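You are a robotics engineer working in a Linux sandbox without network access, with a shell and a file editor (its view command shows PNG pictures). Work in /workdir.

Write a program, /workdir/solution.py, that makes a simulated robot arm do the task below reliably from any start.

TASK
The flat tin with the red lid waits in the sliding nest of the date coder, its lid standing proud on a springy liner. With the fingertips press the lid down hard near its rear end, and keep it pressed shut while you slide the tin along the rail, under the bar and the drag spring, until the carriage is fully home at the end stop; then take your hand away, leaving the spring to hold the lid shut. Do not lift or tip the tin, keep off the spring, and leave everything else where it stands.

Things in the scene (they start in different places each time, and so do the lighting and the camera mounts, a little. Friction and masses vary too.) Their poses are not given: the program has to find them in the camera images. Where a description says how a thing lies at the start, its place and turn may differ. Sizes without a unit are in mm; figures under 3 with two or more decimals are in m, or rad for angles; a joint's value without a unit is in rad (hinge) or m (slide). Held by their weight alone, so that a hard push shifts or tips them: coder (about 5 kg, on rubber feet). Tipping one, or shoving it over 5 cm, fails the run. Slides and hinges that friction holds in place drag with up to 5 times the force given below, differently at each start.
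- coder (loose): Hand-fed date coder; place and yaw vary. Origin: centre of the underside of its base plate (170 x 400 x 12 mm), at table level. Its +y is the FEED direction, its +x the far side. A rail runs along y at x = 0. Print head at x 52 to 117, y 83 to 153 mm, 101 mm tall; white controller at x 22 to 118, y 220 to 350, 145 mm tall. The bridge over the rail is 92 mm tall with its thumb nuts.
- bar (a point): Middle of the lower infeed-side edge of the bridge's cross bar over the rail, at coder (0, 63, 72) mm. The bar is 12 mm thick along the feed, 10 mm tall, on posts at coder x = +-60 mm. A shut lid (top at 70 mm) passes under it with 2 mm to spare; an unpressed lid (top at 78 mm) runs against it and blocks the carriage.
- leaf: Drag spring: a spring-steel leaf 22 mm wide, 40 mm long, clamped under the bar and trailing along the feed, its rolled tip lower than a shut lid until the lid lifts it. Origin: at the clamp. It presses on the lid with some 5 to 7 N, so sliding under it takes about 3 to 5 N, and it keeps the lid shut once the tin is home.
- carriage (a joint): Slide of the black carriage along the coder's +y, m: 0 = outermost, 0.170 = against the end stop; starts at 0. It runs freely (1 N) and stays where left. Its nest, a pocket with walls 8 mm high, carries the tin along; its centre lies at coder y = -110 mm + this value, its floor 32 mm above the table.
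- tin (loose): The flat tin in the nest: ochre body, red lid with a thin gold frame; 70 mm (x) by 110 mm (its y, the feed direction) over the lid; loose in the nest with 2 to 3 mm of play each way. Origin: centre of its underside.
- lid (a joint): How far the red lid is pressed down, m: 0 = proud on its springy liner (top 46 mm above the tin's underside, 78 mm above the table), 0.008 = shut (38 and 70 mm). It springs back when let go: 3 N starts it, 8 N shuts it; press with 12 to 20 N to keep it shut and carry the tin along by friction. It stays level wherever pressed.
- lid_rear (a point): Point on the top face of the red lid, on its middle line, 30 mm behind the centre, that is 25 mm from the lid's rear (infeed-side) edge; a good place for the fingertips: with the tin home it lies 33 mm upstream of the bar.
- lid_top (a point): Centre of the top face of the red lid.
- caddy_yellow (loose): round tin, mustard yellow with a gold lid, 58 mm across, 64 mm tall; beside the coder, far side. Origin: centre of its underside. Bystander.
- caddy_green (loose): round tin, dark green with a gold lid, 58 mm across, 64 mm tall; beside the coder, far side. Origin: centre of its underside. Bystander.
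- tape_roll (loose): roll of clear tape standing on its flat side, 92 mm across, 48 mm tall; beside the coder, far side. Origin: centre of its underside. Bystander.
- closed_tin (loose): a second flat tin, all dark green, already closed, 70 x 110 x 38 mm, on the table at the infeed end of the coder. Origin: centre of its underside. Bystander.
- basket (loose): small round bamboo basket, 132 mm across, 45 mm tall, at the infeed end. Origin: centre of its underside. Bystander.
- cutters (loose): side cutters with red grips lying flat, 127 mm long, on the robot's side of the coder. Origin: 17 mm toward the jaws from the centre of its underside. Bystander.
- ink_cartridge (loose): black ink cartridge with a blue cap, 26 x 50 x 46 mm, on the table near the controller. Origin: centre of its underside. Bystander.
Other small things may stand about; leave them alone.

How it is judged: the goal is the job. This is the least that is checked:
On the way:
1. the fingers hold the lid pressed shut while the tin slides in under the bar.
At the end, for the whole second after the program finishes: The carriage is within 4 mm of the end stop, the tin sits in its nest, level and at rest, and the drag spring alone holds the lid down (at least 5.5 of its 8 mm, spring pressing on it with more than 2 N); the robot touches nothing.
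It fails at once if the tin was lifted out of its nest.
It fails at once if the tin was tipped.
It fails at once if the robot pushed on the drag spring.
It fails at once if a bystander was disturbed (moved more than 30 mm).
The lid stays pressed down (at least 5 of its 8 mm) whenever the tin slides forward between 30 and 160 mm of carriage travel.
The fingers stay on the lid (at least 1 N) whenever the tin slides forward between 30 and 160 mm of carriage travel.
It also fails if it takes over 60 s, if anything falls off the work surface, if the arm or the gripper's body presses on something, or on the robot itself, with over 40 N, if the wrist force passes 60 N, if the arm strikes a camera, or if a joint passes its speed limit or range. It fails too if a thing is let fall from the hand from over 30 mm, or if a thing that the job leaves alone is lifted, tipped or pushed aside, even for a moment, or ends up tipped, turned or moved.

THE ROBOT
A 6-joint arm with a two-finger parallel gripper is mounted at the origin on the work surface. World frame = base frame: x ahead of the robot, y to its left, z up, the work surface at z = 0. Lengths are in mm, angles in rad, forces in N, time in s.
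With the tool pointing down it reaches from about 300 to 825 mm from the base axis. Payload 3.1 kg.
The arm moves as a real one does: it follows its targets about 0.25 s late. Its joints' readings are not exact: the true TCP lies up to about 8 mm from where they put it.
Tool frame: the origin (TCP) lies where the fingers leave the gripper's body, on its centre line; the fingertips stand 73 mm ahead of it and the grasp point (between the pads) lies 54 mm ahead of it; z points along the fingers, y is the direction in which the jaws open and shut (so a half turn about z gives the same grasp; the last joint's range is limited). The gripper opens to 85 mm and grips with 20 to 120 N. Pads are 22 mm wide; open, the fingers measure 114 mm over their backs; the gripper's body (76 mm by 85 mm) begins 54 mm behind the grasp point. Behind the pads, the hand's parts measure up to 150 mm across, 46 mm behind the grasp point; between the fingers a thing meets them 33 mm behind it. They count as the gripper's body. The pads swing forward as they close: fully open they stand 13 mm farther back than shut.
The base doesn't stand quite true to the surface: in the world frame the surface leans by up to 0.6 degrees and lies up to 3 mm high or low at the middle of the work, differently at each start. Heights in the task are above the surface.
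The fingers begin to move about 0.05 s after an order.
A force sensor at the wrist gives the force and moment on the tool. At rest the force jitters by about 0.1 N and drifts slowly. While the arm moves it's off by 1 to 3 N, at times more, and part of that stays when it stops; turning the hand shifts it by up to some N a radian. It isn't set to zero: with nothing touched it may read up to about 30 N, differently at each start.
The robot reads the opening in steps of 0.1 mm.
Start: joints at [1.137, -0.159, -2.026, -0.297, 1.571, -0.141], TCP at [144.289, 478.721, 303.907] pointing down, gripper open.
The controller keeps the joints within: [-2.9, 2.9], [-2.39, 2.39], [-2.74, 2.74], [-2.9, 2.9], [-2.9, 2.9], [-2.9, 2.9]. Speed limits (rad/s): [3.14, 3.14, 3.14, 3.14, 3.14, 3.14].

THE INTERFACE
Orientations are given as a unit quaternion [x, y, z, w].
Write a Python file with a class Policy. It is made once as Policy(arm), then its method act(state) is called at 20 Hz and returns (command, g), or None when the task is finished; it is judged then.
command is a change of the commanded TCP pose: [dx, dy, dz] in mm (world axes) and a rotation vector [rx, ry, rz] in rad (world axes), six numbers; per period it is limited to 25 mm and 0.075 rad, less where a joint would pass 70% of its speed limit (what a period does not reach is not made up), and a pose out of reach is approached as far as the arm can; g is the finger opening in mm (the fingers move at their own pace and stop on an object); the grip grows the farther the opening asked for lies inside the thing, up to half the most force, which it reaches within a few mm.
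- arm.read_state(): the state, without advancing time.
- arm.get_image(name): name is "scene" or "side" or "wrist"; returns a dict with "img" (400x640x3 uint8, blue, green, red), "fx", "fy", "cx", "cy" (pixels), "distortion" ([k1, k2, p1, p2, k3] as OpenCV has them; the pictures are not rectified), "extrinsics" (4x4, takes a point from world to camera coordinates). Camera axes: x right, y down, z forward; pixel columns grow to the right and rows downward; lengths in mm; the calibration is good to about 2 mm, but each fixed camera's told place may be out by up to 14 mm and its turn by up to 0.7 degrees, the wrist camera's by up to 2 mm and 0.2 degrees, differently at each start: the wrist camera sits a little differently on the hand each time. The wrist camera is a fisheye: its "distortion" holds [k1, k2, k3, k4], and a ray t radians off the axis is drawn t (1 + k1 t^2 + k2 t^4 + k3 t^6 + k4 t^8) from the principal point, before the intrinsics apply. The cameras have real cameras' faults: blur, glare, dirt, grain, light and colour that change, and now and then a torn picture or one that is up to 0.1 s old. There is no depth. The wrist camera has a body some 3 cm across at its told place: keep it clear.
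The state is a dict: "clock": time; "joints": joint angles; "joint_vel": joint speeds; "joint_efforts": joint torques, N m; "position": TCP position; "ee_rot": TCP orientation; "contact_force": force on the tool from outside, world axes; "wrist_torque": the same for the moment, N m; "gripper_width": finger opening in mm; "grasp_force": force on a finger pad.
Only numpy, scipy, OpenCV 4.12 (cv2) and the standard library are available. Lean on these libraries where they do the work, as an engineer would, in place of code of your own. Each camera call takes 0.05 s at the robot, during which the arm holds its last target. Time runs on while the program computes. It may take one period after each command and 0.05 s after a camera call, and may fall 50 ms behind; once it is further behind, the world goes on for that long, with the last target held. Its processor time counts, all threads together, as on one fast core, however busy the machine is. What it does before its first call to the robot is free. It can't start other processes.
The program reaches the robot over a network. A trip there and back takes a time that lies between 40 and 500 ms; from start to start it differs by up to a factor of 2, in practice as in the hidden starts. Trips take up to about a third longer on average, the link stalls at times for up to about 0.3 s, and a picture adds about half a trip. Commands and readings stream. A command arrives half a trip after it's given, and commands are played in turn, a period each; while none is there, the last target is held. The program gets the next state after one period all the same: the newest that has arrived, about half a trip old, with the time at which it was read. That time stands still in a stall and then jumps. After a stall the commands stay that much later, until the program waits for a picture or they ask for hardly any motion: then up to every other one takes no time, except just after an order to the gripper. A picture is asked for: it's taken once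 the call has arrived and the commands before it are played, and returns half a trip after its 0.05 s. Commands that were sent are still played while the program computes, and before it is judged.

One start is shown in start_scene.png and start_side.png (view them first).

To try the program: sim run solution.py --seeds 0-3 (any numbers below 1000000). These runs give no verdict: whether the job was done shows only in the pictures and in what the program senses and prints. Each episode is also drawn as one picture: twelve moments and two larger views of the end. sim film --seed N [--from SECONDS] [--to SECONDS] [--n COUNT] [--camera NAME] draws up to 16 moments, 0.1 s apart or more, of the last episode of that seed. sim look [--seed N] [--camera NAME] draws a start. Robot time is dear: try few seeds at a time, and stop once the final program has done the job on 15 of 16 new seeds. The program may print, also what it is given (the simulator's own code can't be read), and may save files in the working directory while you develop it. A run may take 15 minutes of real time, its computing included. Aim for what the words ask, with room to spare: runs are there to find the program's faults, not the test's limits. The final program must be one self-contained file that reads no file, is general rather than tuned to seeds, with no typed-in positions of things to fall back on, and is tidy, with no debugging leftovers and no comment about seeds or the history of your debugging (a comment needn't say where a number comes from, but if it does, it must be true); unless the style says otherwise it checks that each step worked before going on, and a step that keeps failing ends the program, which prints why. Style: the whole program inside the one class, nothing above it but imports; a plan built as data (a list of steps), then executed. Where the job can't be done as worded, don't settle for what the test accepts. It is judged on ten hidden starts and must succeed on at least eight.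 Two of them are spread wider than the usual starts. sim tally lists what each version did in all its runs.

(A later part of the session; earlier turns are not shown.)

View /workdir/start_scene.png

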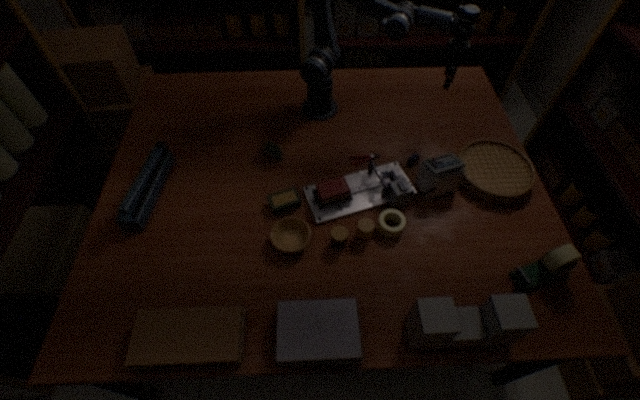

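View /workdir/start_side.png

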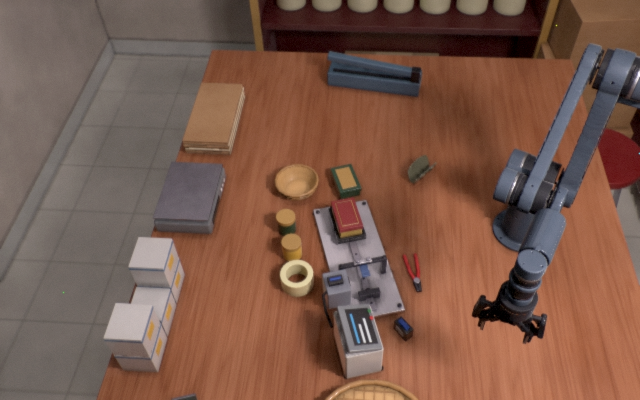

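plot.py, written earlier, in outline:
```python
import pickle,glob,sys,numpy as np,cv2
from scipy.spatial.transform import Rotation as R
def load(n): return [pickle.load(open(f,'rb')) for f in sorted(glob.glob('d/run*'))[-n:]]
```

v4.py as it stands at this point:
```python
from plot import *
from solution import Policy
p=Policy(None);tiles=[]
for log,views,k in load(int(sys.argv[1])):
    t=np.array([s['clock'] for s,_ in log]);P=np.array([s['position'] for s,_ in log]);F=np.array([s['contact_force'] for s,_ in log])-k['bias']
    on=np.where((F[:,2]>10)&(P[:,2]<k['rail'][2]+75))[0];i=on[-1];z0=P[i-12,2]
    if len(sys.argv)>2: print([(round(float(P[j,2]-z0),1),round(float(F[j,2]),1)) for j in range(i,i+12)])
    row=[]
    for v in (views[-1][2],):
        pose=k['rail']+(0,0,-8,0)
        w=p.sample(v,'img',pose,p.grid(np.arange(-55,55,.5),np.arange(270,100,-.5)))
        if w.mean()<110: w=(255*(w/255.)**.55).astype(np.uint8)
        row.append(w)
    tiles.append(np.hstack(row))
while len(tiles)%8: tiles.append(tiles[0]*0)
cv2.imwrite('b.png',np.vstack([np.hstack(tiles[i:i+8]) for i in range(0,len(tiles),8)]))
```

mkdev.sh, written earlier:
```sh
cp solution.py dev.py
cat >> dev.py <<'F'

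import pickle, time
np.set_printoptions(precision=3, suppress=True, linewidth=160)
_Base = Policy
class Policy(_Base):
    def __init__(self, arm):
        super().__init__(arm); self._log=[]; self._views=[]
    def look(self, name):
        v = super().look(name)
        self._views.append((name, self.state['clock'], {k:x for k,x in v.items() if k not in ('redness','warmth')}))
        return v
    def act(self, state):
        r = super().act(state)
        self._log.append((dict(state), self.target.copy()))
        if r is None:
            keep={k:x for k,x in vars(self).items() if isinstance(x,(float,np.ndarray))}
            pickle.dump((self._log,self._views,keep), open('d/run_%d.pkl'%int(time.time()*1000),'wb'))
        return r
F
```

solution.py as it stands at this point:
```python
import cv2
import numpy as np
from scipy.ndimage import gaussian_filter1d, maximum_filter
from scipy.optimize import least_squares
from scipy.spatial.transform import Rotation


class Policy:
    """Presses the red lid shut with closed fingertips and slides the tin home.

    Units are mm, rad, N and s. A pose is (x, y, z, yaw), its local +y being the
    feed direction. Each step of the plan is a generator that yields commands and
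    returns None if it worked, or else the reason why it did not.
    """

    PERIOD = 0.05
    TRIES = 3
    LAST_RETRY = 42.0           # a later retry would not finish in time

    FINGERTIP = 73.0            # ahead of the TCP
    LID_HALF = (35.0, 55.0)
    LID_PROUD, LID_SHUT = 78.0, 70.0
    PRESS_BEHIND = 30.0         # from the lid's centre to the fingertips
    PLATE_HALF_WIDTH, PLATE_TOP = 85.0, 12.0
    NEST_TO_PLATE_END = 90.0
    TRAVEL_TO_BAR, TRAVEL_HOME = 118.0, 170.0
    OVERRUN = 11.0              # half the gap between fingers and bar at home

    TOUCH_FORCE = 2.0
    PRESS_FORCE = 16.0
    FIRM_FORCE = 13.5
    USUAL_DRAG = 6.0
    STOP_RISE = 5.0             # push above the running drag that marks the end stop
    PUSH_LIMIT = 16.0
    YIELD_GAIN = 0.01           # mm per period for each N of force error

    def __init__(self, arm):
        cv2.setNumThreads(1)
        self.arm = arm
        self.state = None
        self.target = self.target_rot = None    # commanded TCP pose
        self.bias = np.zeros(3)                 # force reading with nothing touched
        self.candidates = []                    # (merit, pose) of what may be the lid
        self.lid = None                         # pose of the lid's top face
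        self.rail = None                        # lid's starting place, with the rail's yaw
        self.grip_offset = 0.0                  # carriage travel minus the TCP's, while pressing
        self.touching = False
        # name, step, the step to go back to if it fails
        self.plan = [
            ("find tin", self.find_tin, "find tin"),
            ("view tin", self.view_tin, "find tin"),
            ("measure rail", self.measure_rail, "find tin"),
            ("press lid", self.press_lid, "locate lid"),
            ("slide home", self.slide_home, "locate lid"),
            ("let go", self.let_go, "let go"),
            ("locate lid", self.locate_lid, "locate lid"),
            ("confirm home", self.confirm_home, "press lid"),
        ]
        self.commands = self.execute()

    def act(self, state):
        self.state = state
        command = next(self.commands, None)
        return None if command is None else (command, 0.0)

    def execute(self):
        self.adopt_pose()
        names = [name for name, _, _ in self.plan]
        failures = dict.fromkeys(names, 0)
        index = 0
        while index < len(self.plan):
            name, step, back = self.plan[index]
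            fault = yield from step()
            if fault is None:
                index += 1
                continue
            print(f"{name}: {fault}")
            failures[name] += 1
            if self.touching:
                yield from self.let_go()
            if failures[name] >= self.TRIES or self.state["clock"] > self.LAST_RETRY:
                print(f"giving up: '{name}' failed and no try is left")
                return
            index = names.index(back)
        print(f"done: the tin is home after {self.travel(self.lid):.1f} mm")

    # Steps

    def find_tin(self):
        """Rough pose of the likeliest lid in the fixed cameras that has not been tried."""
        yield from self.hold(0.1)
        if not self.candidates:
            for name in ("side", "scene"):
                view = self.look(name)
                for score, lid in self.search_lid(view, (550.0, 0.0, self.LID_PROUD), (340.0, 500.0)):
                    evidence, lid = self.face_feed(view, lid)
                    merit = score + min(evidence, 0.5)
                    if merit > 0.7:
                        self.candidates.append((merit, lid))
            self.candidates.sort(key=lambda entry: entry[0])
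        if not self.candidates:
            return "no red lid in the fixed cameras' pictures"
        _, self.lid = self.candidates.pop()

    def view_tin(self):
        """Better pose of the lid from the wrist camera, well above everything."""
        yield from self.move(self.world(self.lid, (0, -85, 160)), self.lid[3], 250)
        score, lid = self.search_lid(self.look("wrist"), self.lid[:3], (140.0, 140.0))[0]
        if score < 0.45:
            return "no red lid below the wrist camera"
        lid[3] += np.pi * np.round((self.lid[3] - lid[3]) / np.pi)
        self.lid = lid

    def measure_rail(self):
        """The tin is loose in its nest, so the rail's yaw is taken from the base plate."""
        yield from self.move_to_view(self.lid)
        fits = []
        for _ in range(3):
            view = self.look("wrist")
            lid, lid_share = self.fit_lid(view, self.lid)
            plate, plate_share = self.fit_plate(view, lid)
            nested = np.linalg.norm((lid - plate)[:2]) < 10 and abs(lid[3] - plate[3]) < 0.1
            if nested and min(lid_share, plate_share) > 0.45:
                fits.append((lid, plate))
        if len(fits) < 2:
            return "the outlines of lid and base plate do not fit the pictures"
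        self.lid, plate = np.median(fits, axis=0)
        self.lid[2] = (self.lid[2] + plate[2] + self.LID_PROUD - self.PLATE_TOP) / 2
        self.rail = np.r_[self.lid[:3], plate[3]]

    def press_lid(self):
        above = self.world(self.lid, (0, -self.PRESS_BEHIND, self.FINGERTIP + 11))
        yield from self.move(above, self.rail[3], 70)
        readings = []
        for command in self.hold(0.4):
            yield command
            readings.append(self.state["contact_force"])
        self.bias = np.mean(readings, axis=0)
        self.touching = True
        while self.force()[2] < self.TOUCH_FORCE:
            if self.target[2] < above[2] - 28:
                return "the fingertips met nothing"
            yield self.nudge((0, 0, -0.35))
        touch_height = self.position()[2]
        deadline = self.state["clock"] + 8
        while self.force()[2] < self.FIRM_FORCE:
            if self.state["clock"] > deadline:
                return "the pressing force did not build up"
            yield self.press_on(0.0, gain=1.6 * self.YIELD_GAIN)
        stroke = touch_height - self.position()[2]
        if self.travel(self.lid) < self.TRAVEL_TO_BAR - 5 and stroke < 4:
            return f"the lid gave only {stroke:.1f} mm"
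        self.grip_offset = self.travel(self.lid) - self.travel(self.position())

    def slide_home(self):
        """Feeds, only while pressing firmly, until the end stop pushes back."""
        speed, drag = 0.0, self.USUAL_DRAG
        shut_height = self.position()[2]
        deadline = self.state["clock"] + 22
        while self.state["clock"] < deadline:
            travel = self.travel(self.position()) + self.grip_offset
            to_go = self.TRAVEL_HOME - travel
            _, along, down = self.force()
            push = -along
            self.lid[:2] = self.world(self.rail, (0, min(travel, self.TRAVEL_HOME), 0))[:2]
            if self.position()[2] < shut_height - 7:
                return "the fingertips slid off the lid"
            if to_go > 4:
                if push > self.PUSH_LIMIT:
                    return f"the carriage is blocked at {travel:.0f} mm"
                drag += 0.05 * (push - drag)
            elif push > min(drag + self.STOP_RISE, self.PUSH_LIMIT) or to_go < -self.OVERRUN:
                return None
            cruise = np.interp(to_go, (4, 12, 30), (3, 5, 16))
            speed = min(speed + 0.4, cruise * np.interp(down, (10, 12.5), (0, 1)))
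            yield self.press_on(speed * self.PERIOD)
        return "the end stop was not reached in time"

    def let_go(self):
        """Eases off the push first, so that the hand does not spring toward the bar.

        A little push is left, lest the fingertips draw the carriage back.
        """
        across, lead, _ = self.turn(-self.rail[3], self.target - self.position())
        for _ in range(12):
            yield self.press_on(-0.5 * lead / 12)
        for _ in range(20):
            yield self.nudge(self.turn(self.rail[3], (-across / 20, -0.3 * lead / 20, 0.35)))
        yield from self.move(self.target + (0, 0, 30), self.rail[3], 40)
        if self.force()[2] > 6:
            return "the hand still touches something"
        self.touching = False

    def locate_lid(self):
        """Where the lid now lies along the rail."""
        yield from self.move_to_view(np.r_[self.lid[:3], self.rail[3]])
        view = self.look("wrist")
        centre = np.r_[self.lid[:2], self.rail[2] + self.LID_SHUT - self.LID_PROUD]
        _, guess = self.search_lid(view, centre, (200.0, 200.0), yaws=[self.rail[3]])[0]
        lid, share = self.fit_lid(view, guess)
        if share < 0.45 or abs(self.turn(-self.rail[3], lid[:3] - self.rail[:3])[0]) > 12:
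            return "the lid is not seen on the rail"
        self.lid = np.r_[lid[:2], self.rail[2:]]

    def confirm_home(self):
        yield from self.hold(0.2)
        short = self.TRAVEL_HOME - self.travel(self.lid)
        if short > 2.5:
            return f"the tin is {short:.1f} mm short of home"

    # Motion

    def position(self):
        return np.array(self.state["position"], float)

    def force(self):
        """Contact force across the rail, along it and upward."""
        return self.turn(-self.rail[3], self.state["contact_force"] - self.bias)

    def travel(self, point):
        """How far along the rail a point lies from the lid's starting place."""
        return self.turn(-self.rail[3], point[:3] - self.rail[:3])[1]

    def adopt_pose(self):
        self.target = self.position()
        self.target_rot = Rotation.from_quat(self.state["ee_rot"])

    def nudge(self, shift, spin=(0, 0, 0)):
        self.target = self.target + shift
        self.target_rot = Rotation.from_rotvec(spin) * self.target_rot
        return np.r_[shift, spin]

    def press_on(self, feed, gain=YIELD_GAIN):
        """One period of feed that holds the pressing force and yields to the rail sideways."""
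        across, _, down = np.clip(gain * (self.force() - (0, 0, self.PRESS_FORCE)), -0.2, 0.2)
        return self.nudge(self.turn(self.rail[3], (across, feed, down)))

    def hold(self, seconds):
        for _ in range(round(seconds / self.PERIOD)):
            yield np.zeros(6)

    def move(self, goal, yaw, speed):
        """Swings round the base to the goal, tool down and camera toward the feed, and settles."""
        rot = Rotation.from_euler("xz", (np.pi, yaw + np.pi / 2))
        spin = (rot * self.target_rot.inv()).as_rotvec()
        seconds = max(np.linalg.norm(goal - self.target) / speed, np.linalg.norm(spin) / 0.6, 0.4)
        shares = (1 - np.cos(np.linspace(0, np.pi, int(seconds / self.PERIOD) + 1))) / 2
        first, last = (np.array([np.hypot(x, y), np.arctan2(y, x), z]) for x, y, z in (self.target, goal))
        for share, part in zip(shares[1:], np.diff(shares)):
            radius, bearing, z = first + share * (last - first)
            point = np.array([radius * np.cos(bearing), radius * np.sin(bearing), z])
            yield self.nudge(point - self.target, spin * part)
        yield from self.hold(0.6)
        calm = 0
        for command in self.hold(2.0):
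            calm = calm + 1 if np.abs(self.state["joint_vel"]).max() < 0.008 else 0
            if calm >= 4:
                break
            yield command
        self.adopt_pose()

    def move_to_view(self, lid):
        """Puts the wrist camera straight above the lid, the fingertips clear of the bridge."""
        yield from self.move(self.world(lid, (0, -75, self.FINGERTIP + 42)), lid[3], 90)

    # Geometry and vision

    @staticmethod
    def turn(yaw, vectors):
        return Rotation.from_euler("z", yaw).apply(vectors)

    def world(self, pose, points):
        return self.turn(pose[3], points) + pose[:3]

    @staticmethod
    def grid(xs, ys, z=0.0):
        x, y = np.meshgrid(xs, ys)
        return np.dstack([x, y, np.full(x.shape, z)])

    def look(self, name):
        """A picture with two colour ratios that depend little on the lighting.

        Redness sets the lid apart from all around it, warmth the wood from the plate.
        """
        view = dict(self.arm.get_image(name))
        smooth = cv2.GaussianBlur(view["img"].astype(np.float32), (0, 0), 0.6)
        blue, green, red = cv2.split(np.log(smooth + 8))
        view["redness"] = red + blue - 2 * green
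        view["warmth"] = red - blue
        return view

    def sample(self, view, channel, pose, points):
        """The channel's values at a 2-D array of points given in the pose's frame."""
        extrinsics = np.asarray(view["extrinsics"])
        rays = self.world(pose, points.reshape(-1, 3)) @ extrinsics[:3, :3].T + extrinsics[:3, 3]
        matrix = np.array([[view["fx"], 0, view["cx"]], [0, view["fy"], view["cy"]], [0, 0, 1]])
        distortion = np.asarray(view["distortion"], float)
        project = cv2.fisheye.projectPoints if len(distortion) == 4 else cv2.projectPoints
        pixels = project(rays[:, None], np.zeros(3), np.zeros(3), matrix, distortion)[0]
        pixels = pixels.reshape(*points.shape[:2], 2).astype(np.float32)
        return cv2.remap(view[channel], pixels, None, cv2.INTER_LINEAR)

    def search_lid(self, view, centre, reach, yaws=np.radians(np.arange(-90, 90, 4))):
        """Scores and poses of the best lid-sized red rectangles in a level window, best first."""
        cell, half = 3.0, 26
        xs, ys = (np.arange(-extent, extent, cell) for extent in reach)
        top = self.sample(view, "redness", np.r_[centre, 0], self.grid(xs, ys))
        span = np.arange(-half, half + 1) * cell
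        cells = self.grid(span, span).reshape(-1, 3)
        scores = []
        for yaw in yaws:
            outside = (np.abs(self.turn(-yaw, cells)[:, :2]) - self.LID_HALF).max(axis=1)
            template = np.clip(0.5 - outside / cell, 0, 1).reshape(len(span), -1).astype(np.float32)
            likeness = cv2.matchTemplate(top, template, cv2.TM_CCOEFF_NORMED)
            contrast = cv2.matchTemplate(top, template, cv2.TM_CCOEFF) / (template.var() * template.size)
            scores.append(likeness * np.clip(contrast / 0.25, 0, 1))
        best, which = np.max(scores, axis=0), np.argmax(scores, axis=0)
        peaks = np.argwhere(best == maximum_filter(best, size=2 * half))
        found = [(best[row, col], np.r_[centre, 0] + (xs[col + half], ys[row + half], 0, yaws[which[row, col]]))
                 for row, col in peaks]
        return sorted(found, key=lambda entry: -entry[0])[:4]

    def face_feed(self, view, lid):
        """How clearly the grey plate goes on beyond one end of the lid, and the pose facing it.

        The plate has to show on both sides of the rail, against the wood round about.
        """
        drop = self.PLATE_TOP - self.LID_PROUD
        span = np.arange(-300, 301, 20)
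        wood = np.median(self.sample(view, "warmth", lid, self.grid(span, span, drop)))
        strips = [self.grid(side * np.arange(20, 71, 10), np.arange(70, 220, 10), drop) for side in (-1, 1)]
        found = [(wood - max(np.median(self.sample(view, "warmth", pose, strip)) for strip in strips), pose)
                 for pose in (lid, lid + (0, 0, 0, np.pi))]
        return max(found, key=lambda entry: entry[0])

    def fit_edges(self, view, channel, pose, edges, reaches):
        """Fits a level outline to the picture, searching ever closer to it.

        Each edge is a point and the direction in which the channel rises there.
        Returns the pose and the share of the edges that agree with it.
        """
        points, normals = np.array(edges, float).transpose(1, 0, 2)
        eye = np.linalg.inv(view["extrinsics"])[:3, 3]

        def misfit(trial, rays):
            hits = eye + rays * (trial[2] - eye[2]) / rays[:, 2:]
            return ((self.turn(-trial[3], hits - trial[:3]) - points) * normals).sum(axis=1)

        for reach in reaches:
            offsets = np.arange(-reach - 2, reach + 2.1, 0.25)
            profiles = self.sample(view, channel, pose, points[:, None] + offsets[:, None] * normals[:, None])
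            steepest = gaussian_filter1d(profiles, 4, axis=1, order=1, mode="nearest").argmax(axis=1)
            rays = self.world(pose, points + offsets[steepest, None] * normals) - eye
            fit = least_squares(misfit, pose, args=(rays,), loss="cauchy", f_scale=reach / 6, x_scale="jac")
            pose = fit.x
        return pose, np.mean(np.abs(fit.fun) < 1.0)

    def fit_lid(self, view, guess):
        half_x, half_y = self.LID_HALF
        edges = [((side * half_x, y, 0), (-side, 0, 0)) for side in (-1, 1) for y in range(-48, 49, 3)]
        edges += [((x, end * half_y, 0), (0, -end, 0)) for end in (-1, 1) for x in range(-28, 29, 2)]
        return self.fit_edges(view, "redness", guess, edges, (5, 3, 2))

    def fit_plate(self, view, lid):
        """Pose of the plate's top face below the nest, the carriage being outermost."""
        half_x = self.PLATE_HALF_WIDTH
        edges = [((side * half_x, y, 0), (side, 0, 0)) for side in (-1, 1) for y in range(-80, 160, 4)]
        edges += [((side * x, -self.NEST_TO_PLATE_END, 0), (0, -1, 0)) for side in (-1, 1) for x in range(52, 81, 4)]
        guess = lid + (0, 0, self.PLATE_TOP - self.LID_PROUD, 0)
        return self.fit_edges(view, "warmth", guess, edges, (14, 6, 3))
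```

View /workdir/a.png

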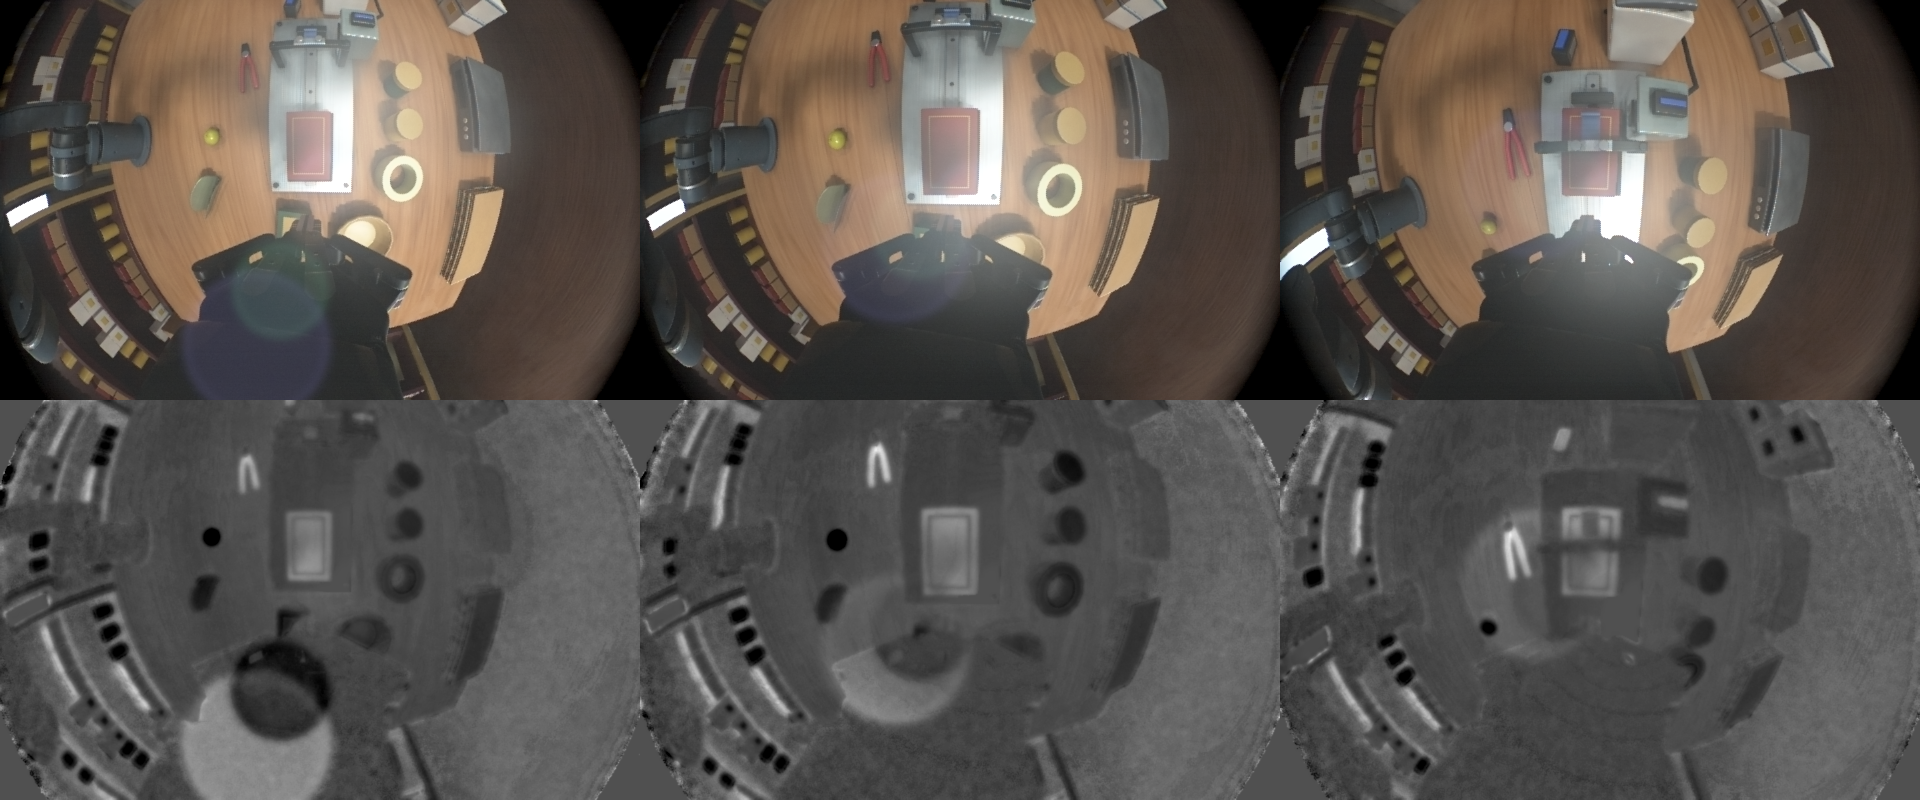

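```bash
cd /workdir; python3 - <<'E'
s=open('solution.py').read()
def rep(a,b):
    global s
    assert s.count(a)==1,a
    s=s.replace(a,b)
def between(a,b,new):
    global s
    s=s[:s.index(a)]+new+s[s.index(b):]
between("    def search_lid","    def face_feed",'''    def search_lid(self, view, frame, reach, swing):
        """Scores and poses of the best lid-sized red rectangles, best first.

        Searches within reach (across, along) of a pose and up to swing degrees off its yaw.
        """
        cell, half = 3.0, 26
        xs, ys = (np.arange(-extent - half * cell, extent + half * cell, cell) for extent in reach)
        top = self.sample(view, "redness", frame, self.grid(xs, ys))
        span = np.arange(-half, half + 1) * cell
        cells = self.grid(span, span).reshape(-1, 3)
        yaws = np.radians(np.arange(-swing, swing + 1, 4))
        scores = []
        for yaw in yaws:
            outside = (np.abs(self.turn(-yaw, cells)[:, :2]) - self.LID_HALF).max(axis=1)
            template = np.clip(0.5 - outside / cell, 0, 1).reshape(len(span), -1).astype(np.float32)
            likeness = cv2.matchTemplate(top, template, cv2.TM_CCOEFF_NORMED)
            contrast = cv2.matchTemplate(top, template, cv2.TM_CCOEFF) / (template.var() * template.size)
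            scores.append(likeness * np.clip(contrast / self.FAINT_RED, 0, 1))
        best, best_yaw = np.max(scores, axis=0), yaws[np.argmax(scores, axis=0)]
        found = []
        for row, col in np.argwhere(best == maximum_filter(best, size=2 * half)):
            place = self.world(frame, (xs[col + half], ys[row + half], 0))
            found.append((best[row, col], np.r_[place, frame[3] + best_yaw[row, col]]))
        return sorted(found, key=lambda entry: -entry[0])[:4]

''')
rep("""            for name in ("side", "scene"):
""","""            workspace = np.array([550.0, 0.0, self.LID_PROUD, 0.0])
            for name in ("side", "scene"):
""")
rep("(550.0, 0.0, self.LID_PROUD), (340.0, 500.0))","workspace, (270, 430), 90)")
rep("self.lid[:3], (140.0, 140.0))[0]","self.lid, (60, 60), 20)[0]")
rep("        lid[3] += np.pi * np.round((self.lid[3] - lid[3]) / np.pi)\n","")
rep("""        yield from self.move_to_view(np.r_[self.lid[:3], self.rail[3]])
""","""        expected = np.r_[self.lid[:2], self.rail[2:]]
        yield from self.move_to_view(expected)
""")
rep("""        centre = np.r_[self.lid[:2], self.rail[2] + self.LID_SHUT - self.LID_PROUD]
        _, guess = self.search_lid(view, centre, (200.0, 200.0), yaws=[self.rail[3]])[0]
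""","""        _, guess = self.search_lid(view, expected + (0, 0, self.LID_SHUT - self.LID_PROUD, 0), (15, 90), 0)[0]
""")
rep("YIELD_GAIN = 0.01           #","YIELD_GAIN = 0.006          #")
rep("gain=1.6 * self.YIELD_GAIN","gain=2.5 * self.YIELD_GAIN")
rep("PRESS_FORCE = 16.0","PRESS_FORCE = 16.5")
rep("\n    TOUCH_FORCE","    FAINT_RED = 0.08            # a shape with less redness than this counts for less\n\n    TOUCH_FORCE")
rep("if merit > 0.7:","if merit > 0.8:")
open('solution.py','w').write(s)
E
cat > t1.py <<'E'
from plot import *
from solution import Policy
class A:
    def get_image(s,n): return s.im
a=A();p=Policy(a)
for log,views,k in load(int(sys.argv[1])):
    out=[];c=[];p.rail=k['rail']
    for n,t,im in views[:2]:
        a.im=im;v=p.look('');out.append('|| '+n)
        for sc,l in p.search_lid(v,np.array((550.,0,78,0)),(270,430),90)[:3]:
            e,l=p.face_feed(v,l);ok=np.linalg.norm((l-k['rail'])[:2])<45 and abs(l[3]-k['rail'][3])<.3
            out.append('%s%.2f'%('*'*int(ok),sc+min(e,.5)));c.append((sc+min(e,.5),l))
    l=max(c,key=lambda e:e[0])[1]
    a.im=views[2][2];sc,l=p.search_lid(p.look(''),l,(60,60),20)[0]
    a.im=views[-1][2];v=p.look('');ex=np.r_[p.world(p.rail,(0,170,-8)),p.rail[3]];s2,g=p.search_lid(v,ex,(15,90),0)[0];f,sh=p.fit_lid(v,g)
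    print(*out,'wrist %.2f'%sc,l-k['rail'],'final %.2f %.2f %.1f'%(s2,sh,p.travel(f)))
E
python3 t1.py 15
```

```text
|| side *1.39 0.52 0.59 || scene *1.28 0.87 0.68 wrist 0.86 [ 1.07 -4.2   2.66  0.04] final 0.73 0.88 172.3
|| side *1.34 0.52 0.44 || scene *1.38 0.91 0.56 wrist 0.95 [-1.61 -2.06  5.47 -0.03] final 0.80 0.89 173.1
|| side *1.38 0.50 0.88 || scene *1.41 0.71 0.45 wrist 0.94 [-0.72  0.24  3.97 -0.01] final 0.77 0.83 171.9
|| side *1.29 0.45 0.33 || scene *1.28 0.76 0.68 wrist 0.94 [ 0.94 -0.47  2.11 -0.  ] final 0.79 0.79 172.0
|| side *1.38 0.49 0.49 || scene *1.09 0.68 0.50 wrist 0.91 [ 1.55 -0.57 -1.58  0.03] final 0.80 0.77 172.0
|| side *1.37 0.52 0.53 || scene *1.39 1.01 0.87 wrist 0.95 [ 2.44 -2.88  4.12  0.02] final 0.79 0.77 173.0
|| side *1.37 0.55 0.42 || scene *1.38 0.92 0.41 wrist 0.94 [-0.88 -0.05  0.48 -0.03] final 0.79 0.89 171.4
|| side *1.36 0.49 0.70 || scene *1.41 0.69 0.73 wrist 0.93 [ 1.14 -1.6   4.23 -0.03] final 0.78 0.81 172.4
|| side *1.37 0.51 0.41 || scene *1.42 0.80 0.43 wrist 0.94 [ 3.38 -2.58  5.    0.02] final 0.79 0.88 172.6
|| side *1.32 0.71 0.60 || scene *1.39 0.66 0.54 wrist 0.89 [ 1.59 -2.78  7.05  0.  ] final 0.68 0.85 170.2
|| side *1.35 0.49 0.47 || scene *1.31 0.71 0.45 wrist 0.94 [ 1.01 -1.5   2.73  0.02] final 0.79 0.84 170.3
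|| side *1.36 0.51 0.52 || scene *1.42 0.75 0.88 wrist 0.93 [-1.03 -3.88  2.3  -0.02] final 0.79 0.73 174.1
|| side *1.39 0.53 0.98 || scene *1.38 0.74 0.95 wrist 0.90 [ 0.12 -2.33 -1.04  0.02] final 0.78 0.92 173.4
|| side *1.22 0.68 0.54 || scene *1.40 0.96 0.51 wrist 0.93 [-0.34  0.07  3.5  -0.03] final 0.76 0.71 170.4
|| side *1.37 0.50 0.51 || scene 0.75 *1.20 0.62 wrist 0.94 [ 3.04 -0.22  1.47  0.02] final 0.81 0.81 173.9
```

```bash
cd /workdir; sh mkdev.sh; sim run dev.py --seeds 200-207 | grep -v -e drawn -e printed -e '  lid '; python3 plot.py 8 s; python3 v4.py 8
```

View /workdir/a.png

View /workdir/b.png

```bash
cd /workdir; sed -n 1,205p solution.py
```

```text
seed 200: ran (34.05 s, 0.18 s of it while the program computed)
  peaks (forces smoothed over 0.04 s; joint_speed as a share of its limit): {'wrist_N': 22.53, 'joint_speed': 0.27}
    end: travel 169.7 F [-4.386 -8.955 20.115] t 27.775 offset 29.9
    done: the tin is home after 170.4 mm
    scores [0.88, 0.77, 0.92, 0.77] shares [0.96 0.82 0.96 0.85 0.98 0.82 0.83]
seed 201: ran (36.97 s, 0.23 s of it while the program computed)
  peaks (forces smoothed over 0.04 s; joint_speed as a share of its limit): {'wrist_N': 26.44, 'joint_speed': 0.29}
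    end: travel 173.7 F [-1.733 -9.525 16.891] t 30.4667 offset 30.1
    done: the tin is home after 172.2 mm
    scores [0.88, 0.89, 0.93, 0.79] shares [0.87 0.96 0.8  0.96 0.83 0.96 0.77]
seed 202: ran (36.88 s, 0.19 s of it while the program computed)
  peaks (forces smoothed over 0.04 s; joint_speed as a share of its limit): {'wrist_N': 18.21, 'joint_speed': 0.29}
    end: travel 173.9 F [ 0.954 -9.367 14.62 ] t 30.55 offset 30.3
    done: the tin is home after 172.9 mm
    scores [0.85, 0.9, 0.94, 0.8] shares [0.78 0.92 0.73 0.92 0.73 0.9  0.82]
seed 203: ran (36.81 s, 0.14 s of it while the program computed)
  peaks (forces smoothed over 0.04 s; joint_speed as a share of its limit): {'wrist_N': 21.52, 'joint_speed': 0.24}
    end: travel 172.9 F [ -1.498 -10.003  15.674] t 30.4667 offset 30.1
    done: the tin is home after 171.6 mm
    scores [0.87, 0.77, 0.94, 0.81] shares [0.75 1.   0.74 1.   0.75 1.   0.81]
seed 204: ran (34.43 s, 0.18 s of it while the program computed)
  peaks (forces smoothed over 0.04 s; joint_speed as a share of its limit): {'wrist_N': 23.47, 'joint_speed': 0.31}
    end: travel 169.5 F [-2.545 -7.398 18.783] t 28.0167 offset 30.2
    done: the tin is home after 171.4 mm
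    scores [0.85, 0.89, 0.94, 0.8] shares [0.7  0.94 0.71 0.94 0.73 0.95 0.77]
seed 205: ran (36.68 s, 0.15 s of it while the program computed)
  peaks (forces smoothed over 0.04 s; joint_speed as a share of its limit): {'wrist_N': 20.44, 'joint_speed': 0.27}
    end: travel 174.3 F [-2.36  -8.68  18.391] t 30.4917 offset 30.1
    done: the tin is home after 173.1 mm
    scores [0.88, 0.86, 0.94, 0.78] shares [0.73 0.88 0.73 0.91 0.74 0.9  0.8 ]
seed 206: ran (35.71 s, 0.19 s of it while the program computed)
  peaks (forces smoothed over 0.04 s; joint_speed as a share of its limit): {'wrist_N': 24.54, 'joint_speed': 0.31}
    end: travel 173.9 F [-1.153 -8.457 17.812] t 29.2417 offset 30.2
    done: the tin is home after 172.7 mm
    scores [0.88, 0.7, 0.91, 0.77] shares [0.98 0.88 0.95 0.9  0.99 0.88 0.85]
seed 207: ran (36.94 s, 0.18 s of it while the program computed)
  peaks (forces smoothed over 0.04 s; joint_speed as a share of its limit): {'wrist_N': 19.83, 'joint_speed': 0.29}
    end: travel 174.1 F [ 0.398 -9.704 15.976] t 30.5083 offset 30.1
    done: the tin is home after 172.7 mm
    scores [0.83, 0.87, 0.92, 0.79] shares [0.77 1.   0.79 1.   0.79 1.   0.87]
8 run
```

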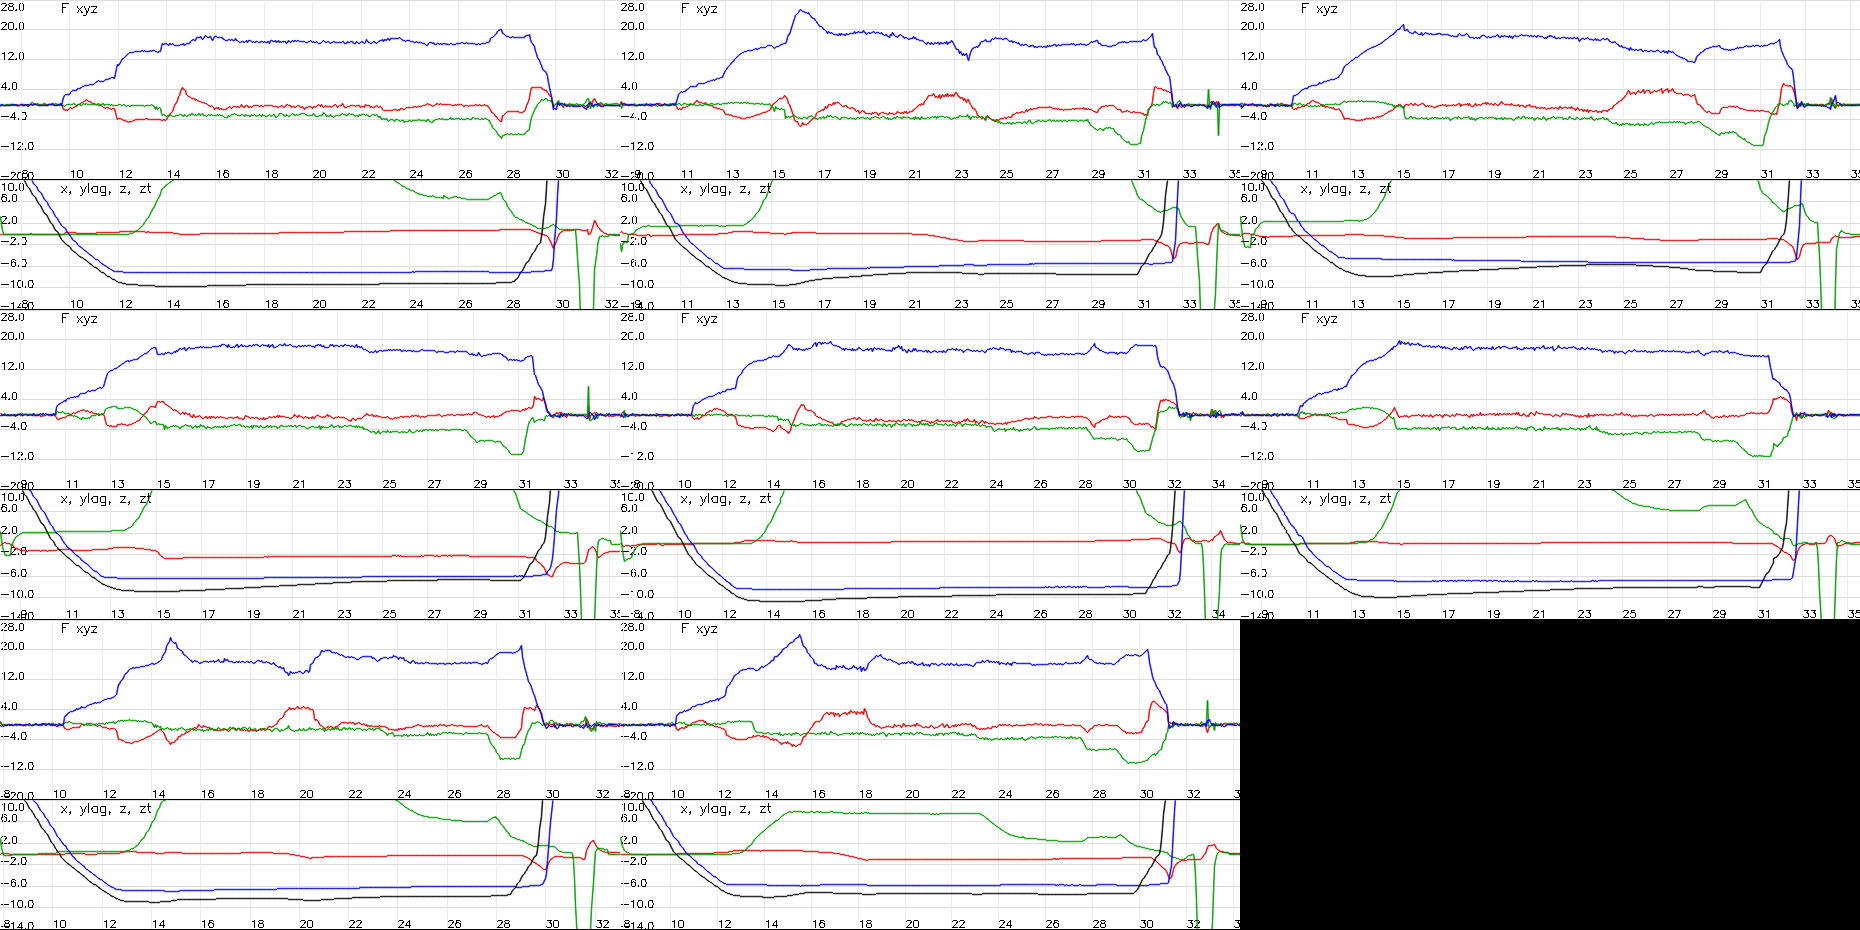

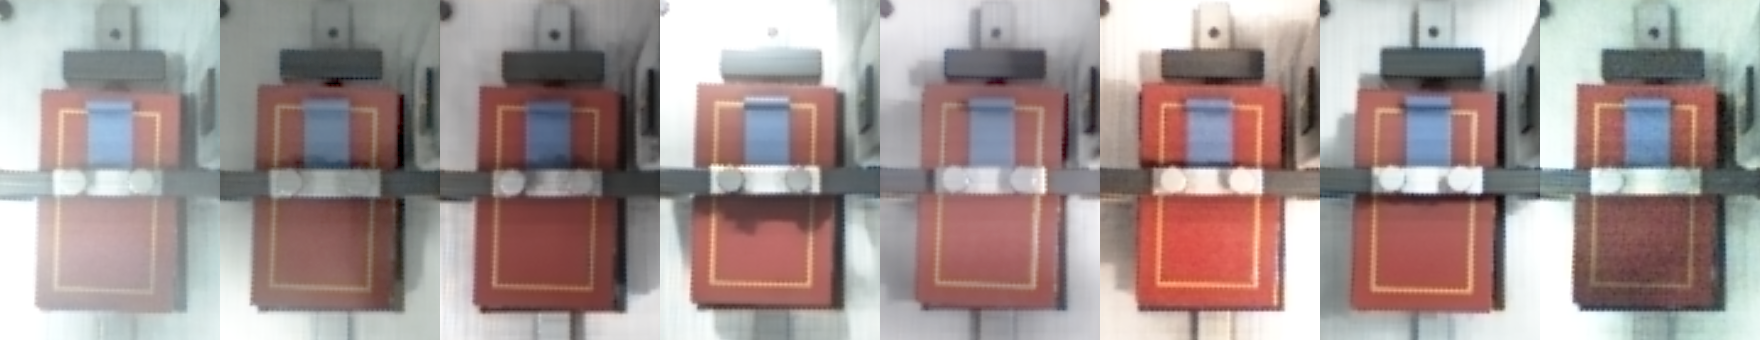

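```text
import cv2
import numpy as np
from scipy.ndimage import gaussian_filter1d, maximum_filter
from scipy.optimize import least_squares
from scipy.spatial.transform import Rotation


class Policy:
    """Presses the red lid shut with closed fingertips and slides the tin home.

    Units are mm, rad, N and s. A pose is (x, y, z, yaw), its local +y being the
    feed direction. Each step of the plan is a generator that yields commands and
    returns None if it worked, or else the reason why it did not.
    """

    PERIOD = 0.05
    TRIES = 3
    LAST_RETRY = 42.0           # a later retry would not finish in time

    FINGERTIP = 73.0            # ahead of the TCP
    LID_HALF = (35.0, 55.0)
    LID_PROUD, LID_SHUT = 78.0, 70.0
    PRESS_BEHIND = 30.0         # from the lid's centre to the fingertips
    PLATE_HALF_WIDTH, PLATE_TOP = 85.0, 12.0
    NEST_TO_PLATE_END = 90.0
    TRAVEL_TO_BAR, TRAVEL_HOME = 118.0, 170.0
    OVERRUN = 11.0              # half the gap between fingers and bar at home
    FAINT_RED = 0.08            # a shape with less redness than this counts for less

    TOUCH_FORCE = 2.0
    PRESS_FORCE = 16.5
    FIRM_FORCE = 13.5
    USUAL_DRAG = 6.0
    STOP_RISE = 5.0             # push above the running drag that marks the end stop
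    PUSH_LIMIT = 16.0
    YIELD_GAIN = 0.006          # mm per period for each N of force error

    def __init__(self, arm):
        cv2.setNumThreads(1)
        self.arm = arm
        self.state = None
        self.target = self.target_rot = None    # commanded TCP pose
        self.bias = np.zeros(3)                 # force reading with nothing touched
        self.candidates = []                    # (merit, pose) of what may be the lid
        self.lid = None                         # pose of the lid's top face
        self.rail = None                        # lid's starting place, with the rail's yaw
        self.grip_offset = 0.0                  # carriage travel minus the TCP's, while pressing
        self.touching = False
        # name, step, the step to go back to if it fails
        self.plan = [
            ("find tin", self.find_tin, "find tin"),
            ("view tin", self.view_tin, "find tin"),
            ("measure rail", self.measure_rail, "find tin"),
            ("press lid", self.press_lid, "locate lid"),
            ("slide home", self.slide_home, "locate lid"),
            ("let go", self.let_go, "let go"),
            ("locate lid", self.locate_lid, "locate lid"),
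            ("confirm home", self.confirm_home, "press lid"),
        ]
        self.commands = self.execute()

    def act(self, state):
        self.state = state
        command = next(self.commands, None)
        return None if command is None else (command, 0.0)

    def execute(self):
        self.adopt_pose()
        names = [name for name, _, _ in self.plan]
        failures = dict.fromkeys(names, 0)
        index = 0
        while index < len(self.plan):
            name, step, back = self.plan[index]
            fault = yield from step()
            if fault is None:
                index += 1
                continue
            print(f"{name}: {fault}")
            failures[name] += 1
            if self.touching:
                yield from self.let_go()
            if failures[name] >= self.TRIES or self.state["clock"] > self.LAST_RETRY:
                print(f"giving up: '{name}' failed and no try is left")
                return
            index = names.index(back)
        print(f"done: the tin is home after {self.travel(self.lid):.1f} mm")

    # Steps

    def find_tin(self):
        """Rough pose of the likeliest lid in the fixed cameras that has not been tried."""
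        yield from self.hold(0.1)
        if not self.candidates:
            workspace = np.array([550.0, 0.0, self.LID_PROUD, 0.0])
            for name in ("side", "scene"):
                view = self.look(name)
                for score, lid in self.search_lid(view, workspace, (270, 430), 90):
                    evidence, lid = self.face_feed(view, lid)
                    merit = score + min(evidence, 0.5)
                    if merit > 0.8:
                        self.candidates.append((merit, lid))
            self.candidates.sort(key=lambda entry: entry[0])
        if not self.candidates:
            return "no red lid in the fixed cameras' pictures"
        _, self.lid = self.candidates.pop()

    def view_tin(self):
        """Better pose of the lid from the wrist camera, well above everything."""
        yield from self.move(self.world(self.lid, (0, -85, 160)), self.lid[3], 250)
        score, lid = self.search_lid(self.look("wrist"), self.lid, (60, 60), 20)[0]
        if score < 0.45:
            return "no red lid below the wrist camera"
        self.lid = lid

    def measure_rail(self):
        """The tin is loose in its nest, so the rail's yaw is taken from the base plate."""
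        yield from self.move_to_view(self.lid)
        fits = []
        for _ in range(3):
            view = self.look("wrist")
            lid, lid_share = self.fit_lid(view, self.lid)
            plate, plate_share = self.fit_plate(view, lid)
            nested = np.linalg.norm((lid - plate)[:2]) < 10 and abs(lid[3] - plate[3]) < 0.1
            if nested and min(lid_share, plate_share) > 0.45:
                fits.append((lid, plate))
        if len(fits) < 2:
            return "the outlines of lid and base plate do not fit the pictures"
        self.lid, plate = np.median(fits, axis=0)
        self.lid[2] = (self.lid[2] + plate[2] + self.LID_PROUD - self.PLATE_TOP) / 2
        self.rail = np.r_[self.lid[:3], plate[3]]

    def press_lid(self):
        above = self.world(self.lid, (0, -self.PRESS_BEHIND, self.FINGERTIP + 11))
        yield from self.move(above, self.rail[3], 70)
        readings = []
        for command in self.hold(0.4):
            yield command
            readings.append(self.state["contact_force"])
        self.bias = np.mean(readings, axis=0)
        self.touching = True
        while self.force()[2] < self.TOUCH_FORCE:
            if self.target[2] < above[2] - 28:
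                return "the fingertips met nothing"
            yield self.nudge((0, 0, -0.35))
        touch_height = self.position()[2]
        deadline = self.state["clock"] + 8
        while self.force()[2] < self.FIRM_FORCE:
            if self.state["clock"] > deadline:
                return "the pressing force did not build up"
            yield self.press_on(0.0, gain=2.5 * self.YIELD_GAIN)
        stroke = touch_height - self.position()[2]
        if self.travel(self.lid) < self.TRAVEL_TO_BAR - 5 and stroke < 4:
            return f"the lid gave only {stroke:.1f} mm"
        self.grip_offset = self.travel(self.lid) - self.travel(self.position())

    def slide_home(self):
        """Feeds, only while pressing firmly, until the end stop pushes back."""
        speed, drag = 0.0, self.USUAL_DRAG
        shut_height = self.position()[2]
        deadline = self.state["clock"] + 22
        while self.state["clock"] < deadline:
            travel = self.travel(self.position()) + self.grip_offset
            to_go = self.TRAVEL_HOME - travel
            _, along, down = self.force()
            push = -along
            self.lid[:2] = self.world(self.rail, (0, min(travel, self.TRAVEL_HOME), 0))[:2]
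            if self.position()[2] < shut_height - 7:
                return "the fingertips slid off the lid"
            if to_go > 4:
                if push > self.PUSH_LIMIT:
                    return f"the carriage is blocked at {travel:.0f} mm"
                drag += 0.05 * (push - drag)
            elif push > min(drag + self.STOP_RISE, self.PUSH_LIMIT) or to_go < -self.OVERRUN:
                return None
            cruise = np.interp(to_go, (4, 12, 30), (3, 5, 16))
            speed = min(speed + 0.4, cruise * np.interp(down, (10, 12.5), (0, 1)))
            yield self.press_on(speed * self.PERIOD)
        return "the end stop was not reached in time"

    def let_go(self):
        """Eases off the push first, so that the hand does not spring toward the bar.

        A little push is left, lest the fingertips draw the carriage back.
        """
        across, lead, _ = self.turn(-self.rail[3], self.target - self.position())
        for _ in range(12):
            yield self.press_on(-0.5 * lead / 12)
        for _ in range(20):
            yield self.nudge(self.turn(self.rail[3], (-across / 20, -0.3 * lead / 20, 0.35)))
        yield from self.move(self.target + (0, 0, 30), self.rail[3], 40)
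        if self.force()[2] > 6:
            return "the hand still touches something"
        self.touching = False

    def locate_lid(self):
        """Where the lid now lies along the rail."""
        expected = np.r_[self.lid[:2], self.rail[2:]]
        yield from self.move_to_view(expected)
        view = self.look("wrist")
        _, guess = self.search_lid(view, expected + (0, 0, self.LID_SHUT - self.LID_PROUD, 0), (15, 90), 0)[0]
        lid, share = self.fit_lid(view, guess)
        if share < 0.45 or abs(self.turn(-self.rail[3], lid[:3] - self.rail[:3])[0]) > 12:
            return "the lid is not seen on the rail"
        self.lid = np.r_[lid[:2], self.rail[2:]]
```

```bash
cd /workdir; python3 - <<'E'
from plot import *
for log,views,k in load(8):
    t=np.array([s['clock'] for s,_ in log]);P=np.array([s['position'] for s,_ in log]);F=np.array([s['contact_force'] for s,_ in log])-k['bias']
    L=R.from_euler('z',-k['rail'][3]).apply(P-k['rail'][:3])+(0,-110,78-73)
    m=(L[:,1]>-110)&(L[:,1]<20)&(L[:,2]<76)
    free=np.where((t>25)&(L[:,2]>80))[0];i=free[np.linalg.norm(F[free],axis=1).argmax()]
    print('slide Fz %.1f..%.1f'%(F[m,2].min(),F[m,2].max()),'| start peak %.1f'%F[:,2].max(),'| max tip y %.1f'%L[t>12,1].max(),'| spike',F[i],'tip in coder frame',L[i])
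E
sim run solution.py --seeds 208-215; sim tally
```

```text
slide Fz 16.3..18.2 | start peak 20.1 | max tip y 30.9 | spike [-0.25  1.71  0.44] tip in coder frame [ -0.07  27.75 113.35]
slide Fz 12.0..19.8 | start peak 25.4 | max tip y 35.1 | spike [ 1.38 -8.17  0.33] tip in coder frame [  2.01 -16.99 121.37]
slide Fz 14.2..19.0 | start peak 21.6 | max tip y 34.0 | spike [-0.56 -0.87  2.49] tip in coder frame [  0.26  -5.45 117.22]
slide Fz 16.6..19.1 | start peak 19.1 | max tip y 34.3 | spike [ 1.35  7.92 -0.35] tip in coder frame [  0.23  31.39 111.57]
slide Fz 16.4..18.6 | start peak 19.6 | max tip y 36.5 | spike [ 1.42  0.86 -0.76] tip in coder frame [  1.39  11.9  115.29]
slide Fz 16.5..18.5 | start peak 19.8 | max tip y 35.9 | spike [ 1.23  0.76 -0.36] tip in coder frame [  1.26  30.9  109.99]
slide Fz 13.3..20.0 | start peak 23.3 | max tip y 30.5 | spike [ 0.09  2.18 -0.12] tip in coder frame [ -0.53  23.95 111.61]
slide Fz 14.4..18.8 | start peak 24.2 | max tip y 35.3 | spike [-1.26  6.75  1.33] tip in coder frame [  1.19  23.12 115.17]
seed 208: ran (36.36 s, 0.2 s of it while the program computed)
  peaks (forces smoothed over 0.04 s; joint_speed as a share of its limit): {'wrist_N': 23.58, 'joint_speed': 0.31}
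  printed:
    done: the tin is home after 171.3 mm
seed 209: ran (35.74 s, 0.22 s of it while the program computed)
  peaks (forces smoothed over 0.04 s; joint_speed as a share of its limit): {'wrist_N': 22.47, 'joint_speed': 0.25}
  printed:
    done: the tin is home after 172.4 mm
seed 210: ran (36.24 s, 0.19 s of it while the program computed)
  peaks (forces smoothed over 0.04 s; joint_speed as a share of its limit): {'wrist_N': 25.58, 'joint_speed': 0.29}
  printed:
    done: the tin is home after 172.4 mm
seed 211: ran (36.63 s, 0.2 s of it while the program computed)
  peaks (forces smoothed over 0.04 s; joint_speed as a share of its limit): {'wrist_N': 19.02, 'joint_speed': 0.32}
  printed:
    done: the tin is home after 170.6 mm
seed 212: ran (36.27 s, 0.13 s of it while the program computed)
  peaks (forces smoothed over 0.04 s; joint_speed as a share of its limit): {'wrist_N': 20.37, 'joint_speed': 0.33}
  printed:
    done: the tin is home after 173.7 mm
seed 213: ran (34.45 s, 0.15 s of it while the program computed)
  peaks (forces smoothed over 0.04 s; joint_speed as a share of its limit): {'wrist_N': 25.26, 'joint_speed': 0.32}
  printed:
    done: the tin is home after 171.3 mm
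seed 214: ran (35.78 s, 0.14 s of it while the program computed)
  peaks (forces smoothed over 0.04 s; joint_speed as a share of its limit): {'wrist_N': 19.83, 'joint_speed': 0.34}
  printed:
    done: the tin is home after 171.1 mm
seed 215: ran (37.38 s, 0.2 s of it while the program computed)
  peaks (forces smoothed over 0.04 s; joint_speed as a share of its limit): {'wrist_N': 20.84, 'joint_speed': 0.29}
  printed:
    done: the tin is home after 174.4 mm
seed 208 drawn, picture: /workdir/pics/film_35_208.png
seed 209 drawn, picture: /workdir/pics/film_35_209.png
seed 210 drawn, picture: /workdir/pics/film_35_210.png
seed 211 drawn, picture: /workdir/pics/film_35_211.png
seed 212 drawn, picture: /workdir/pics/film_35_212.png
seed 213 drawn, picture: /workdir/pics/film_35_213.png
seed 214 drawn, picture: /workdir/pics/film_35_214.png
seed 215 drawn, picture: /workdir/pics/film_35_215.png
8 run
version 1, probe.py: 2 runs, on seeds 0-1; peak wrist force 1 N, highest fall 0 mm, largest shift of a thing to be left alone 0 mm
version 2, dev.py: 2 runs, on seeds 0-1; peak wrist force 24 N, highest fall 0 mm, largest shift of a thing to be left alone 0 mm
version 3, dev.py: 3 runs, on seeds 1-3; peak wrist force 35 N, highest fall 0 mm, largest shift of a thing to be left alone 0 mm
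version 4, inj.py: 1 runs, on seeds 4; peak wrist force 24 N, highest fall 0 mm, largest shift of a thing to be left alone 0 mm
version 5, dev.py: 3 runs, on seeds 5-7; peak wrist force 22 N, highest fall 0 mm, largest shift of a thing to be left alone 0 mm
version 6, dev.py: 8 runs, on seeds 100-107; peak wrist force 24 N, highest fall 0 mm, largest shift of a thing to be left alone 0 mm
version 7, dev.py: 8 runs, on seeds 200-207; peak wrist force 26 N, highest fall 0 mm, largest shift of a thing to be left alone 0 mm
version 8, solution.py as it stands: 8 runs, on seeds 208-215; peak wrist force 26 N, highest fall 0 mm, largest shift of a thing to be left alone 0 mm
```

```bash
cd /workdir; python3 - <<'E'
import cv2,numpy as np
ims=[cv2.imread(f'pics/film_35_{s}.png') for s in range(208,216)]
t=[np.vstack([cv2.resize(i[760:940,225:375],None,fx=1.6,fy=1.6,interpolation=cv2.INTER_CUBIC),cv2.resize(i[780:1125,730:1030],(240,276))]) for i in ims]
cv2.imwrite('b.png',np.hstack(t))
E
mkdir -p devtools; mv probe.py dev.py inj.py mkdev.sh plot.py t0.py t1.py v*.py d devtools/; rm -rf a.png __pycache__; ls
```

View /workdir/b.png

```text
b.png
devtools
pics
solution.py
start_scene.png
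start_side.png
```

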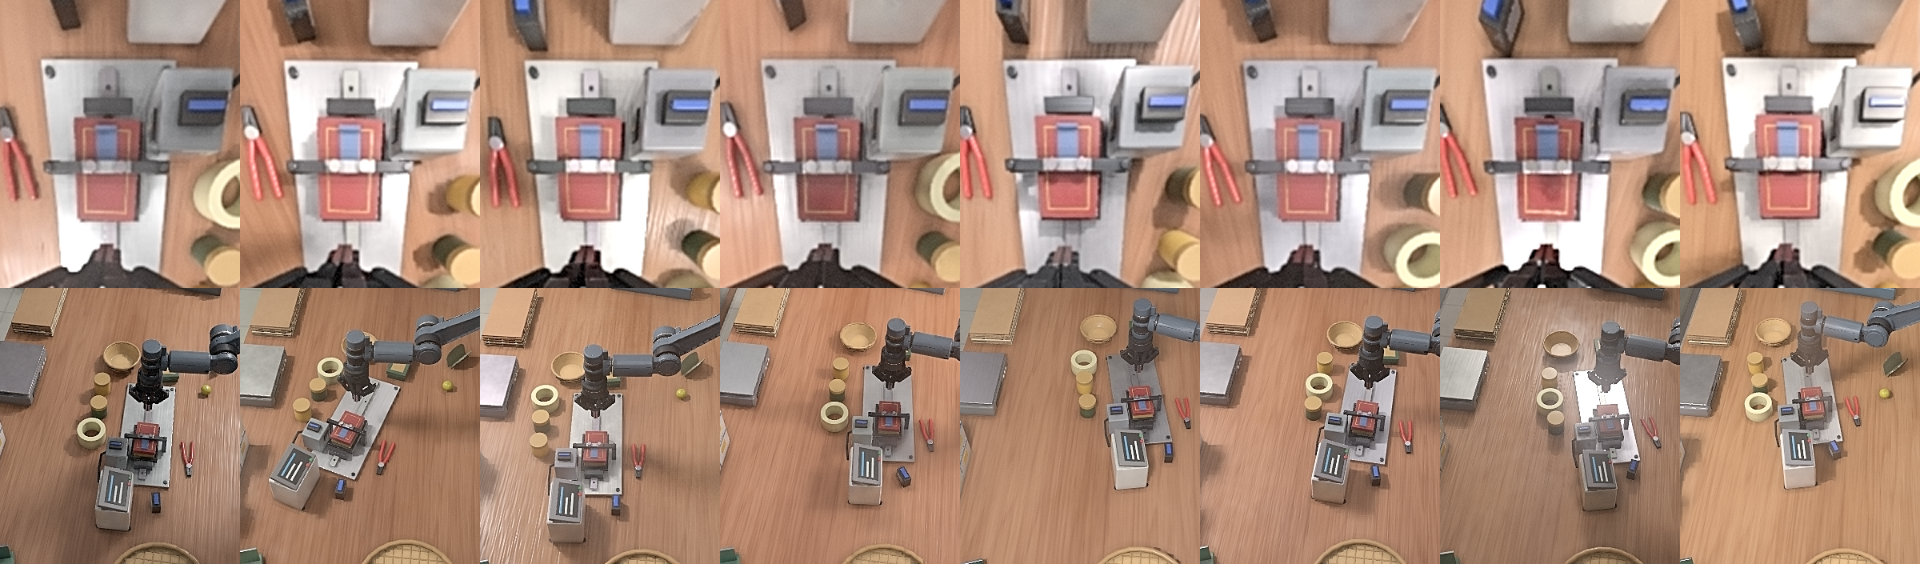

